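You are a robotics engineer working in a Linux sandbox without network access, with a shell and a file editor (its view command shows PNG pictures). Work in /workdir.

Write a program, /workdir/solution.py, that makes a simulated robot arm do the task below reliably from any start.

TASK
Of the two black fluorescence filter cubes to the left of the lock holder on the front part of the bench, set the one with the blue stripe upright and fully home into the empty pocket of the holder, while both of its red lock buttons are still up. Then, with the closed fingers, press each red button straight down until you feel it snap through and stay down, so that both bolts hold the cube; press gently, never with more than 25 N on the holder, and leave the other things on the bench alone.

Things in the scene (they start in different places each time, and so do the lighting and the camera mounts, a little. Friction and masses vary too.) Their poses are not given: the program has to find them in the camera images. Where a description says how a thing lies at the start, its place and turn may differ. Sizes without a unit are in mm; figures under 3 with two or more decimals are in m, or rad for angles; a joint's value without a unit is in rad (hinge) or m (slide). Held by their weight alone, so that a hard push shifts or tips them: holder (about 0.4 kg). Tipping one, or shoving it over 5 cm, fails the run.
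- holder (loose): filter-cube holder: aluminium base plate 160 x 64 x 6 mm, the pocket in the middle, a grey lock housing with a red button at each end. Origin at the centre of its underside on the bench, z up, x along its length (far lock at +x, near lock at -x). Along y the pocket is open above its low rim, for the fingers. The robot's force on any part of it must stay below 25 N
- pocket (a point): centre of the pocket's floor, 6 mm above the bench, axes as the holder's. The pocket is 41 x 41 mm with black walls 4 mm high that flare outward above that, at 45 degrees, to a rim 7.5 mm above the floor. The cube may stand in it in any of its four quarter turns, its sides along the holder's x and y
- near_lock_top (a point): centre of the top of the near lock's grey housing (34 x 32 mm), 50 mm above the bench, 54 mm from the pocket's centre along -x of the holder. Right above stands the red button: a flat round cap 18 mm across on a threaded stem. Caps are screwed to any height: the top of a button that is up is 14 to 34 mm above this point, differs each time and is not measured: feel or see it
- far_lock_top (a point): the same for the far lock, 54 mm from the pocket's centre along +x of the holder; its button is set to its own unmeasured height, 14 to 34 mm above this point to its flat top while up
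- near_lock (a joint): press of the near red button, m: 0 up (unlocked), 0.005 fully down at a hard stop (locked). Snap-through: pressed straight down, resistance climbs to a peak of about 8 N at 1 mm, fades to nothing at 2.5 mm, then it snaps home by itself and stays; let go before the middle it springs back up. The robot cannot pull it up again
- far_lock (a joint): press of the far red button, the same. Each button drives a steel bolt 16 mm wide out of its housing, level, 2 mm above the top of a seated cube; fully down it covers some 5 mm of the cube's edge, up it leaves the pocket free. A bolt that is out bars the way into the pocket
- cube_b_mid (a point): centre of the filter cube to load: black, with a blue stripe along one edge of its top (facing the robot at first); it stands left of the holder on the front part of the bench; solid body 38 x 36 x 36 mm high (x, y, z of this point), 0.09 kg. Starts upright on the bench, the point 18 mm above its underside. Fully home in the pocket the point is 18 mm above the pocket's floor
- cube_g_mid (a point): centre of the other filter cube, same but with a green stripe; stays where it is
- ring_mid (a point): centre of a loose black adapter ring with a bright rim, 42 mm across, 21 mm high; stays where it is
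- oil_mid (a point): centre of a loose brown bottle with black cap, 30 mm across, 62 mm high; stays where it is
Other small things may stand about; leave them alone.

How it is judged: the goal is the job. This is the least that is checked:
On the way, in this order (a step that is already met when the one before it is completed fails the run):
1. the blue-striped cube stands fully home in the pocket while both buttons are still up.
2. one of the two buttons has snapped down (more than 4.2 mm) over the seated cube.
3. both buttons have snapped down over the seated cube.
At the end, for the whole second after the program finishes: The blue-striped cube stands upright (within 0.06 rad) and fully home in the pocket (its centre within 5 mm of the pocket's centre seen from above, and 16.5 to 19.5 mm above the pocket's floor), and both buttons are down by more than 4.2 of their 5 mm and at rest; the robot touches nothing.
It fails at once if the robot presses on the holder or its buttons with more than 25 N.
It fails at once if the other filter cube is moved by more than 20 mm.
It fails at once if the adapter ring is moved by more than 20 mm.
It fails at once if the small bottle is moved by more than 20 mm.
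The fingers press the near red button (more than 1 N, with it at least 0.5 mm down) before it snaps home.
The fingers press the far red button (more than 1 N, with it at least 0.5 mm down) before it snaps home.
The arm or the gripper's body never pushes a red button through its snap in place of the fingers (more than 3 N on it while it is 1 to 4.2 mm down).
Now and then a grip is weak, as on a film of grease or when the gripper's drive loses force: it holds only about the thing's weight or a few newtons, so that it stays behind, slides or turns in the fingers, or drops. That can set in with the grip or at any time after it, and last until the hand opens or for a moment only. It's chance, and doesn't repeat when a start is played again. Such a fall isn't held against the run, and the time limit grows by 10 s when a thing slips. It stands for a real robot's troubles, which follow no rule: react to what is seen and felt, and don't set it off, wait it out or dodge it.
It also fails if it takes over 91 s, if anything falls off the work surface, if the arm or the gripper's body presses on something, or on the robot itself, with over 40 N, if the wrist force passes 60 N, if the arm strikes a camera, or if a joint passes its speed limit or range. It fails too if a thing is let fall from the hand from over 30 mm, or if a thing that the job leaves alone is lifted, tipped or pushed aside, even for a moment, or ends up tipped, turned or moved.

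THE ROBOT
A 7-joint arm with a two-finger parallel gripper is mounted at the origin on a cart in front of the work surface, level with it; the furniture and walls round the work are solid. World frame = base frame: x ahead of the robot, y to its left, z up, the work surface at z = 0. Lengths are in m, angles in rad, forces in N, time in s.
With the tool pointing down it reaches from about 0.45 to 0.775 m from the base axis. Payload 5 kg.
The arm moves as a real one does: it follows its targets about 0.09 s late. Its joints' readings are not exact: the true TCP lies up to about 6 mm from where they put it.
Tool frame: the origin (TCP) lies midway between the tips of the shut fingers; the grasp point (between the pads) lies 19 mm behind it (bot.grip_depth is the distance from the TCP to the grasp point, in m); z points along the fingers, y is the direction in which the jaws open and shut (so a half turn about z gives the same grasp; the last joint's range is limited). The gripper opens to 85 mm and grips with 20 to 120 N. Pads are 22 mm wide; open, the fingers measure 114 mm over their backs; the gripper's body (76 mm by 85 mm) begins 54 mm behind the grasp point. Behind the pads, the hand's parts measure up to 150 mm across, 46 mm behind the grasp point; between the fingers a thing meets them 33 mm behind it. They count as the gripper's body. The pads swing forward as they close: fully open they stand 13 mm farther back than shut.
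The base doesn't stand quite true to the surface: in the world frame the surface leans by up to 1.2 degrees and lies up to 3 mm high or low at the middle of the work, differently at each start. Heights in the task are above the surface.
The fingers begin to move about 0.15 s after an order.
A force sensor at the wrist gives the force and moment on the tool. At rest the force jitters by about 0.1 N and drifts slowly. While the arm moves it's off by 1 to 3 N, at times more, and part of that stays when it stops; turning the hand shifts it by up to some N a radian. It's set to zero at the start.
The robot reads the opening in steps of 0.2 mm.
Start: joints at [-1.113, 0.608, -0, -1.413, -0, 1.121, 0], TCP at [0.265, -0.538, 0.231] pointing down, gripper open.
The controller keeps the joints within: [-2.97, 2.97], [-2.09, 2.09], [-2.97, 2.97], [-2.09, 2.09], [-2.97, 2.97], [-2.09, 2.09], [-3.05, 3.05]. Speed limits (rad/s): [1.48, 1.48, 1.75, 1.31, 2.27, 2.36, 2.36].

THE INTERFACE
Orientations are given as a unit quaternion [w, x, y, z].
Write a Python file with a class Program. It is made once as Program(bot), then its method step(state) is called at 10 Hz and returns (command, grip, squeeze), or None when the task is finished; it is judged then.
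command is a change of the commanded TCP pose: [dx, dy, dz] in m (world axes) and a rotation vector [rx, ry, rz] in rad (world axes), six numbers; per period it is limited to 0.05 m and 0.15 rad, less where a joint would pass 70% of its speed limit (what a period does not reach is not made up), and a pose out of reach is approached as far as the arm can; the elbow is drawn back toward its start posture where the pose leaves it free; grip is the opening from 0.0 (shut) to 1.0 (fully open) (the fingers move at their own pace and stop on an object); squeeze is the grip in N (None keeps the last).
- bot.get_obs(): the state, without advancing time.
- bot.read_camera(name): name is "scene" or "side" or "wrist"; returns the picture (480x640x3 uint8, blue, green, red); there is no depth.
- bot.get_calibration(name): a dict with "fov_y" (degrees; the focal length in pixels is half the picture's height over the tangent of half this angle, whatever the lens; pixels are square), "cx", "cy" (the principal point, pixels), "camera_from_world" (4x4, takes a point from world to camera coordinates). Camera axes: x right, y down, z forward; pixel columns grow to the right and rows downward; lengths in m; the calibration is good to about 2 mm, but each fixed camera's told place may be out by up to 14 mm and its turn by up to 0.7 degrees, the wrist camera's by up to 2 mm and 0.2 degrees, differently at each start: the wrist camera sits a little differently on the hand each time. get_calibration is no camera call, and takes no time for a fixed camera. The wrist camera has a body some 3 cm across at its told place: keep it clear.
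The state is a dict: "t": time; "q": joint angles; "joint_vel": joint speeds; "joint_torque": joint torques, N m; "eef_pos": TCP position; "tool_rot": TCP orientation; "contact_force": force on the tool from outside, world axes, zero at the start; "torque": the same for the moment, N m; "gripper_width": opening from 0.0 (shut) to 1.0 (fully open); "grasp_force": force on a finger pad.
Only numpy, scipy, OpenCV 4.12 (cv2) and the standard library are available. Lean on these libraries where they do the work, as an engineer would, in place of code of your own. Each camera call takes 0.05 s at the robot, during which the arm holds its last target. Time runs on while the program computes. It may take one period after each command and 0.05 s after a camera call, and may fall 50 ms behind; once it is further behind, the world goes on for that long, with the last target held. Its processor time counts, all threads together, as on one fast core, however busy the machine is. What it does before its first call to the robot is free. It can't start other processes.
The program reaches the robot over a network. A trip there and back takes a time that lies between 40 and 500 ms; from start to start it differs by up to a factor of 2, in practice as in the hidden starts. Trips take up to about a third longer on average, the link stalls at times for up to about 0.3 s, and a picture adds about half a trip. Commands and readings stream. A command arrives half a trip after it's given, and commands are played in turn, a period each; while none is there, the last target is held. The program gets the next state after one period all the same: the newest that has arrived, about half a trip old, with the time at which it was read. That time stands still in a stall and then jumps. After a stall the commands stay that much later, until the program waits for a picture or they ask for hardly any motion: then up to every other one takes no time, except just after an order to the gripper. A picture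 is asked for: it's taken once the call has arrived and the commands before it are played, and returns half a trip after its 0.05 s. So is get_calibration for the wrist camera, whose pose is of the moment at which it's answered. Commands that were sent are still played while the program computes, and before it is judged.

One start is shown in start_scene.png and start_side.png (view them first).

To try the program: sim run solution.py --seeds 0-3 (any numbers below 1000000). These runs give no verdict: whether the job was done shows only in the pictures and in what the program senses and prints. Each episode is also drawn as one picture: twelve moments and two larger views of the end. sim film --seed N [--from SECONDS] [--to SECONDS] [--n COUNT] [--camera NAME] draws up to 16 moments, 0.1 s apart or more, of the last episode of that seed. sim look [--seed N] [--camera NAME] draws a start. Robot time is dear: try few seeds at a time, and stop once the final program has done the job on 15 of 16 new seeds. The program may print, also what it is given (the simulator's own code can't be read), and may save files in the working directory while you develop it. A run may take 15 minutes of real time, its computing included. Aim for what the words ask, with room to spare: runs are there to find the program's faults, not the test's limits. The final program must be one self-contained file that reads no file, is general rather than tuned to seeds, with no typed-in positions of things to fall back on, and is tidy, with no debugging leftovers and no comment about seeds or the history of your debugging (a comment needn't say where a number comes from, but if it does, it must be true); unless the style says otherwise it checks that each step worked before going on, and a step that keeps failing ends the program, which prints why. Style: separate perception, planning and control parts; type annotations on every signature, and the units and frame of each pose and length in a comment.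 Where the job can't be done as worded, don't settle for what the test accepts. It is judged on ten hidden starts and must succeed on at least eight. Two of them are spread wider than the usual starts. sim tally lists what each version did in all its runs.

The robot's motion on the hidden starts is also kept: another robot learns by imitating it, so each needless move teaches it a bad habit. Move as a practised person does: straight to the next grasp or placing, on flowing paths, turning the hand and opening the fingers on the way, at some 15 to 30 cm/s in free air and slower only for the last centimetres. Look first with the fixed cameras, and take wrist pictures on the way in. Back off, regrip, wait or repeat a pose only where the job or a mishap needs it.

View /workdir/start_scene.png

View /workdir/start_side.png

```bash
cd /workdir; ls -la; sim --help; nproc; python3 -V
```

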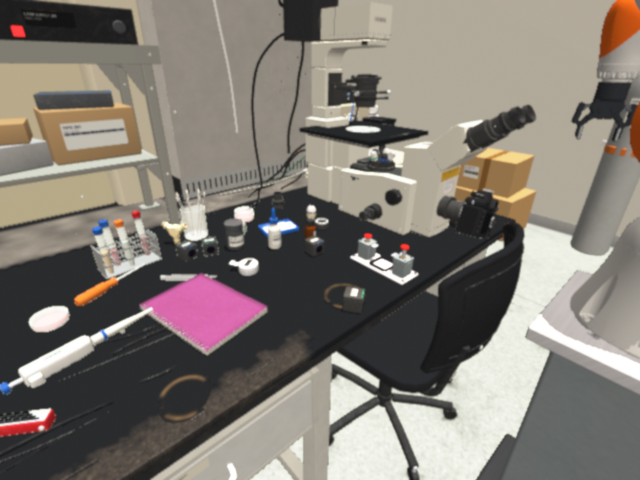

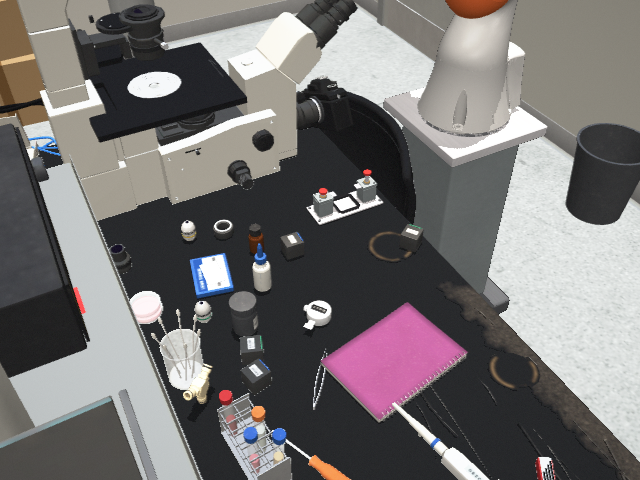

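```text
total 812
drwxr-xr-x  3 agent agent   4096 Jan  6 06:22 .
drwxr-xr-x 23 root  root    4096 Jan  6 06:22 ..
drwxr-xr-x  2 agent agent   4096 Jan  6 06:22 pics
-rw-r--r--  1 agent agent 364048 Jan  1  1970 start_scene.png
-rw-r--r--  1 agent agent 454110 Jan  1  1970 start_side.png
usage: sim [-h] {run,look,film,tally} ...

positional arguments:
  {run,look,film,tally}

options:
  -h, --help            show this help message and exit
4
Python 3.13.15
```

```bash
cd /workdir; for c in run look film tally; do sim $c --help; done; ls pics; sim look --seed 1; sim look --seed 2 --camera side; ls pics
```

```text
usage: sim run [-h] [--seeds SEEDS] [--film] program

positional arguments:
  program

options:
  -h, --help     show this help message and exit
  --seeds SEEDS
  --film
usage: sim look [-h] [--seed SEED] [--camera CAMERA]

options:
  -h, --help       show this help message and exit
  --seed SEED
  --camera CAMERA
usage: sim film [-h] [--seed SEED] [--from START] [--to STOP] [--n N]
                [--camera CAMERA]

options:
  -h, --help       show this help message and exit
  --seed SEED
  --from START
  --to STOP
  --n N
  --camera CAMERA
usage: sim tally [-h] [program]

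positional arguments:
  program

options:
  -h, --help  show this help message and exit
picture: /workdir/pics/look_1.png
picture: /workdir/pics/look_2.png
look_1.png
look_2.png
```

View /workdir/pics/look_1.png

View /workdir/pics/look_2.png

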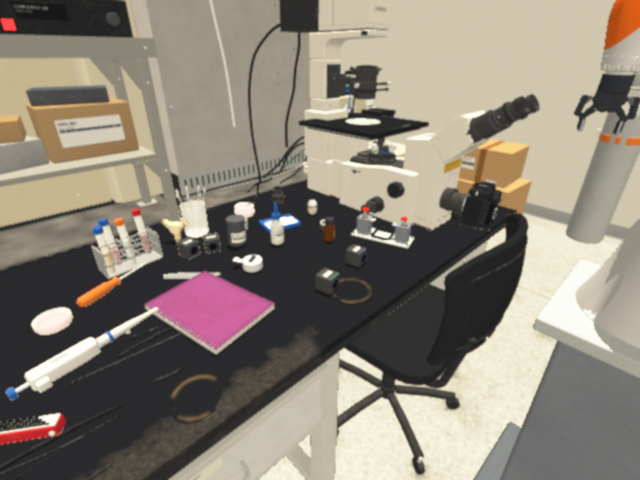

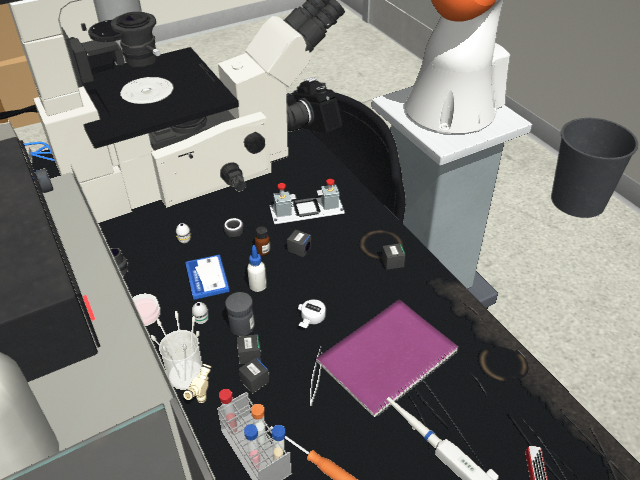

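```bash
cd /workdir; mkdir -p d; cat > probe0.py <<'E'
import numpy as np, cv2, pickle, time, os
class Program:
    def __init__(s, bot):
        s.bot=bot
    def step(s, st):
        b=s.bot; d={'st':st}
        for n in ('scene','side','wrist'):
            d[n]=(b.read_camera(n), b.get_calibration(n)); print(n,b.get_obs()['t'])
        k=len([f for f in os.listdir('d') if f.startswith('p0_')])
        pickle.dump(d,open('d/p0_%d_%d.pkl'%(k,os.getpid()),'wb'))
        print(st, b.grip_depth); print({n:d[n][1] for n in ('scene','side','wrist')})
        return None
E
sim run probe0.py --seeds 0-5; ls d pics
```

```text
seed 0: ran (2.09 s)
  peaks (forces smoothed over 0.04 s; joint_speed as a share of its limit): {'wrist_N': 0.03, 'joint_speed': 0.0}
  printed:
    scene 0.1667
    side 0.3917
    wrist 0.7333
    {'t': 0.0, 'q': array([-1.11300155e+00,  6.07799337e-01,  2.79145711e-06, -1.41319917e+00,
            2.22327952e-08,  1.12059611e+00,  2.74695929e-06]), 'joint_vel': array([-3.26258862e-03, -1.41174355e-03, -2.90072378e-03, -5.33442192e-05,
            1.46980816e-03,  4.88011140e-03,  5.44925403e-04]), 'joint_torque': array([-2.54009589e-01, -5.81584558e+01, -6.14297177e-01,  2.39937013e+01,
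           -6.57095357e-01, -2.47257160e-02,  6.22122163e-03]), 'eef_pos': array([ 0.26517929, -0.53820724,  0.23132179]), 'tool_rot': array([-1.20343957e-06,  8.49108538e-01, -5.28218411e-01, -4.06643903e-07]), 'contact_force': array([0., 0., 0.]), 'torque': array([-0.00446669, -0.00288922, -0.00671861]), 'grasp_force': 0.0, 'gripper_width': 1.0009953161592504} 0.0187
    {'scene': {'fov_y': 68.67178701984632, 'cx': 317.22925539345476, 'cy': 236.08641807423578, 'camera_from_world': array([[-0.72219423, -0.69093413, -0.03233471,  0.59026649],
           [-0.30378582,  0.35883367, -0.8825829 ,  0.12631379],
           [ 0.62140943, -0.62757345, -0.4690436 ,  0.68335735],
           [ 0.        ,  0.        ,  0.        ,  1.        ]])}, 'side': {'fov_y': 40.486340777682365, 'cx': 310.64205829772436, 'cy': 225.49304298218397, 'camera_from_world': array([[-0.88726453,  0.46124865,  0.00336623,  0.37907537],
           [ 0.30454203,  0.59127134, -0.74676124, -0.29163542],
           [-0.34643297, -0.66154961, -0.66508369,  1.74489836],
           [ 0.        ,  0.        ,  0.        ,  1.        ]])}, 'wrist': {'fov_y': 48.98673417880248, 'cx': 324.1994541279404, 'cy': 236.8772655361, 'camera_from_world': array([[-8.96621261e-01, -4.42798244e-01, -1.73011290e-04,
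             2.24139558e-02],
           [-4.20492678e-01,  8.51332189e-01,  3.13718684e-01,
             5.28637271e-01],
           [-1.38766792e-01,  2.81359592e-01, -9.49515960e-01,
             5.69072843e-01],
           [ 0.00000000e+00,  0.00000000e+00,  0.00000000e+00,
             1.00000000e+00]])}}
seed 1: ran (2.28 s)
  peaks (forces smoothed over 0.04 s; joint_speed as a share of its limit): {'wrist_N': 0.03, 'joint_speed': 0.0}
  printed:
    scene 0.2
    side 0.4833
    wrist 0.9
    {'t': 0.0, 'q': array([-1.11299956e+00,  6.07800998e-01,  3.91214485e-07, -1.41320077e+00,
            4.50148592e-07,  1.12060081e+00, -6.96074246e-07]), 'joint_vel': array([-0.00289747, -0.00030649,  0.00367808,  0.0023045 ,  0.0018391 ,
            0.00233299,  0.00166707]), 'joint_torque': array([ 9.12903945e-01, -5.82738645e+01, -5.93220256e-02,  2.39453013e+01,
           -6.00109869e-01, -1.14029249e-02,  6.12369366e-03]), 'eef_pos': array([ 0.26517819, -0.53820513,  0.23132022]), 'tool_rot': array([-2.88784078e-06,  8.49109402e-01, -5.28217024e-01, -4.04708224e-06]), 'contact_force': array([0., 0., 0.]), 'torque': array([ 0.00662999, -0.01516911,  0.00448793]), 'grasp_force': 0.0, 'gripper_width': 1.0009953161592504} 0.0187
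    {'scene': {'fov_y': 68.67178701984632, 'cx': 317.22925539345476, 'cy': 236.08641807423578, 'camera_from_world': array([[-0.68602277, -0.72756755,  0.00426805,  0.6387547 ],
           [-0.34540335,  0.32050636, -0.88202732,  0.15399664],
           [ 0.64036652, -0.60656503, -0.47117893,  0.66304409],
           [ 0.        ,  0.        ,  0.        ,  1.        ]])}, 'side': {'fov_y': 40.486340777682365, 'cx': 310.64205829772436, 'cy': 225.49304298218397, 'camera_from_world': array([[-0.88096349,  0.47308509,  0.00968653,  0.37483152],
           [ 0.30438504,  0.58225165, -0.75387848, -0.2912779 ],
           [-0.36228866, -0.66119098, -0.65694247,  1.77752573],
           [ 0.        ,  0.        ,  0.        ,  1.        ]])}, 'wrist': {'fov_y': 48.98673417880248, 'cx': 324.1994541279404, 'cy': 236.8772655361, 'camera_from_world': array([[-8.96621289e-01, -4.42798186e-01, -1.73088966e-04,
             2.24127774e-02],
           [-4.20492650e-01,  8.51332216e-01,  3.13718647e-01,
             5.28637183e-01],
           [-1.38766691e-01,  2.81359600e-01, -9.49515972e-01,
             5.69072814e-01],
           [ 0.00000000e+00,  0.00000000e+00,  0.00000000e+00,
             1.00000000e+00]])}}
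seed 2: ran (2.38 s)
  peaks (forces smoothed over 0.04 s; joint_speed as a share of its limit): {'wrist_N': 0.03, 'joint_speed': 0.0}
  printed:
    scene 0.2167
    side 0.5167
    wrist 0.9917
    {'t': 0.0, 'q': array([-1.11299736e+00,  6.07801133e-01,  1.59504634e-06, -1.41319930e+00,
           -1.44246422e-06,  1.12060222e+00,  4.97005060e-07]), 'joint_vel': array([ 0.00204349,  0.00093266,  0.00197689, -0.00256599,  0.0014581 ,
            0.00174769,  0.00046583]), 'joint_torque': array([-5.29622329e-01, -5.81304123e+01, -7.51171589e-01,  2.40037282e+01,
           -6.66897883e-01, -2.64496730e-02, -1.13165242e-03]), 'eef_pos': array([ 0.26517964, -0.5382047 ,  0.23132067]), 'tool_rot': array([-2.47615318e-06,  8.49110148e-01, -5.28215824e-01, -4.34757896e-06]), 'contact_force': array([0., 0., 0.]), 'torque': array([ 0.00166974,  0.00871114, -0.00474441]), 'grasp_force': 0.0, 'gripper_width': 1.0009953161592504} 0.0187
    {'scene': {'fov_y': 68.67178701984632, 'cx': 317.22925539345476, 'cy': 236.08641807423578, 'camera_from_world': array([[-0.69781579, -0.71612152, -0.01493633,  0.59862597],
           [-0.33137104,  0.34124703, -0.87962702,  0.13245968],
           [ 0.63501682, -0.60886816, -0.4754295 ,  0.67803525],
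           [ 0.        ,  0.        ,  0.        ,  1.        ]])}, 'side': {'fov_y': 40.486340777682365, 'cx': 310.64205829772436, 'cy': 225.49304298218397, 'camera_from_world': array([[-0.8787514 ,  0.47704383, -0.01500515,  0.38798021],
           [ 0.33735758,  0.59858513, -0.72655743, -0.34510158],
           [-0.33761788, -0.64352547, -0.68694188,  1.75848016],
           [ 0.        ,  0.        ,  0.        ,  1.        ]])}, 'wrist': {'fov_y': 48.98673417880248, 'cx': 324.1994541279404, 'cy': 236.8772655361, 'camera_from_world': array([[-8.96621318e-01, -4.42798129e-01, -1.73043748e-04,
             2.24112685e-02],
           [-4.20492608e-01,  8.51332301e-01,  3.13718472e-01,
             5.28637898e-01],
           [-1.38766635e-01,  2.81359433e-01, -9.49516030e-01,
             5.69072939e-01],
           [ 0.00000000e+00,  0.00000000e+00,  0.00000000e+00,
             1.00000000e+00]])}}
seed 3: ran (2.23 s)
  peaks (forces smoothed over 0.04 s; joint_speed as a share of its limit): {'wrist_N': 0.03, 'joint_speed': 0.0}
  printed:
    scene 0.2
    side 0.4583
    wrist 0.8667
    {'t': 0.0, 'q': array([-1.11299909e+00,  6.07800735e-01, -1.27747910e-07, -1.41319956e+00,
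            2.88060497e-06,  1.12059990e+00,  1.09684355e-06]), 'joint_vel': array([ 3.36434474e-04,  1.94911926e-03, -6.32119989e-04, -1.14866641e-03,
           -3.68929809e-04, -1.62680023e-03,  3.34394330e-05]), 'joint_torque': array([-1.16743610e+00, -5.86204479e+01, -1.06449562e+00,  2.37867141e+01,
           -6.90057363e-01,  1.79846032e-02,  7.49362220e-03]), 'eef_pos': array([ 0.26517915, -0.53820563,  0.23132081]), 'tool_rot': array([-3.06175018e-06,  8.49108661e-01, -5.28218215e-01, -2.53578992e-06]), 'contact_force': array([0., 0., 0.]), 'torque': array([-0.00441255, -0.00613423, -0.00938031]), 'grasp_force': 0.0, 'gripper_width': 1.0009953161592504} 0.0187
    {'scene': {'fov_y': 68.67178701984632, 'cx': 317.22925539345476, 'cy': 236.08641807423578, 'camera_from_world': array([[-0.68145848, -0.73184418,  0.00429371,  0.61796334],
           [-0.32993849,  0.3019756 , -0.89439998,  0.15798857],
           [ 0.65326482, -0.61091311, -0.4472474 ,  0.66931392],
           [ 0.        ,  0.        ,  0.        ,  1.        ]])}, 'side': {'fov_y': 40.486340777682365, 'cx': 310.64205829772436, 'cy': 225.49304298218397, 'camera_from_world': array([[-0.89620097,  0.44364324, -0.0021194 ,  0.39152281],
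           [ 0.30556656,  0.6137956 , -0.72793134, -0.32344301],
           [-0.32164094, -0.6530204 , -0.68564675,  1.74142057],
           [ 0.        ,  0.        ,  0.        ,  1.        ]])}, 'wrist': {'fov_y': 48.98673417880248, 'cx': 324.1994541279404, 'cy': 236.8772655361, 'camera_from_world': array([[-8.96621106e-01, -4.42798557e-01, -1.73180596e-04,
             2.24131278e-02],
           [-4.20493026e-01,  8.51332025e-01,  3.13718662e-01,
             5.28637201e-01],
           [-1.38766737e-01,  2.81359595e-01, -9.49515967e-01,
             5.69072771e-01],
           [ 0.00000000e+00,  0.00000000e+00,  0.00000000e+00,
             1.00000000e+00]])}}
seed 4: ran (2.13 s)
  peaks (forces smoothed over 0.04 s; joint_speed as a share of its limit): {'wrist_N': 0.03, 'joint_speed': 0.0}
  printed:
    scene 0.175
    side 0.4083
    wrist 0.7667
    {'t': 0.0, 'q': array([-1.11299927e+00,  6.07801082e-01,  9.51315041e-07, -1.41319802e+00,
            8.33628597e-07,  1.12059978e+00, -2.91793208e-06]), 'joint_vel': array([-9.42002812e-04, -1.46665554e-03, -1.38434803e-03,  5.64759259e-04,
            1.32189350e-03, -4.36030232e-04,  1.00997123e-05]), 'joint_torque': array([ 7.25812949e-01, -5.84389910e+01, -1.61341230e-01,  2.38787752e+01,
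           -6.14190461e-01,  6.91929378e-03, -2.74890661e-03]), 'eef_pos': array([ 0.26517943, -0.5382063 ,  0.23132116]), 'tool_rot': array([-2.19357926e-06,  8.49110144e-01, -5.28215830e-01, -2.30146094e-06]), 'contact_force': array([0., 0., 0.]), 'torque': array([ 0.01742315, -0.01251404,  0.01871047]), 'grasp_force': 0.0, 'gripper_width': 1.0009953161592504} 0.0187
    {'scene': {'fov_y': 68.67178701984632, 'cx': 317.22925539345476, 'cy': 236.08641807423578, 'camera_from_world': array([[-0.69970268, -0.71412744,  0.02093222,  0.61913254],
           [-0.35761386,  0.32472529, -0.87559455,  0.16658962],
           [ 0.61848887, -0.6201415 , -0.48259303,  0.70627065],
           [ 0.        ,  0.        ,  0.        ,  1.        ]])}, 'side': {'fov_y': 40.486340777682365, 'cx': 310.64205829772436, 'cy': 225.49304298218397, 'camera_from_world': array([[-0.90658735,  0.42044188,  0.03644186,  0.42335239],
           [ 0.25157601,  0.60775229, -0.75322418, -0.25887605],
           [-0.33883462, -0.67369561, -0.65675362,  1.76496862],
           [ 0.        ,  0.        ,  0.        ,  1.        ]])}, 'wrist': {'fov_y': 48.98673417880248, 'cx': 324.1994541279404, 'cy': 236.8772655361, 'camera_from_world': array([[-8.96621197e-01, -4.42798373e-01, -1.73175082e-04,
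             2.24129003e-02],
           [-4.20492847e-01,  8.51332108e-01,  3.13718676e-01,
             5.28637060e-01],
           [-1.38766690e-01,  2.81359634e-01, -9.49515962e-01,
             5.69072742e-01],
           [ 0.00000000e+00,  0.00000000e+00,  0.00000000e+00,
             1.00000000e+00]])}}
seed 5: ran (2.43 s)
  peaks (forces smoothed over 0.04 s; joint_speed as a share of its limit): {'wrist_N': 0.03, 'joint_speed': 0.0}
  printed:
    scene 0.2333
    side 0.5417
    wrist 1.0417
    {'t': 0.0, 'q': array([-1.11299881e+00,  6.07799238e-01,  6.71931566e-07, -1.41320212e+00,
            1.23313876e-06,  1.12059761e+00, -3.50478930e-06]), 'joint_vel': array([-0.00157904, -0.00303009,  0.00096124, -0.00011707,  0.00156673,
           -0.00376957, -0.00192816]), 'joint_torque': array([-4.08784313e-01, -5.79720257e+01, -6.85338510e-01,  2.40595752e+01,
           -6.67963834e-01, -4.06741295e-02,  9.18813501e-03]), 'eef_pos': array([ 0.26517917, -0.53820525,  0.23132079]), 'tool_rot': array([-2.30066289e-06,  8.49110314e-01, -5.28215558e-01, -2.28413387e-06]), 'contact_force': array([0., 0., 0.]), 'torque': array([-0.00147246,  0.0039413 ,  0.00631795]), 'grasp_force': 0.0, 'gripper_width': 1.0009953161592504} 0.0187
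    {'scene': {'fov_y': 68.67178701984632, 'cx': 317.22925539345476, 'cy': 236.08641807423578, 'camera_from_world': array([[-0.68602478, -0.72733003, -0.01900076,  0.64079596],
           [-0.30455115,  0.31077687, -0.90037011,  0.16451114],
           [ 0.66077121, -0.6118895 , -0.43470983,  0.66431803],
           [ 0.        ,  0.        ,  0.        ,  1.        ]])}, 'side': {'fov_y': 40.486340777682365, 'cx': 310.64205829772436, 'cy': 225.49304298218397, 'camera_from_world': array([[-0.86608468,  0.49986962, -0.00526254,  0.34847283],
           [ 0.34570364,  0.59130292, -0.72859444, -0.34040762],
           [-0.36109047, -0.63284376, -0.68492514,  1.75731415],
           [ 0.        ,  0.        ,  0.        ,  1.        ]])}, 'wrist': {'fov_y': 48.98673417880248, 'cx': 324.1994541279404, 'cy': 236.8772655361, 'camera_from_world': array([[-8.96621167e-01, -4.42798433e-01, -1.73160034e-04,
             2.24119119e-02],
           [-4.20492904e-01,  8.51332088e-01,  3.13718654e-01,
             5.28637847e-01],
           [-1.38766712e-01,  2.81359598e-01, -9.49515969e-01,
             5.69072952e-01],
           [ 0.00000000e+00,  0.00000000e+00,  0.00000000e+00,
             1.00000000e+00]])}}
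6 run
d:
p0_0_933.pkl
p0_1_932.pkl
p0_2_928.pkl
p0_3_934.pkl
p0_4_962.pkl
p0_5_965.pkl

pics:
look_1.png
look_2.png
```

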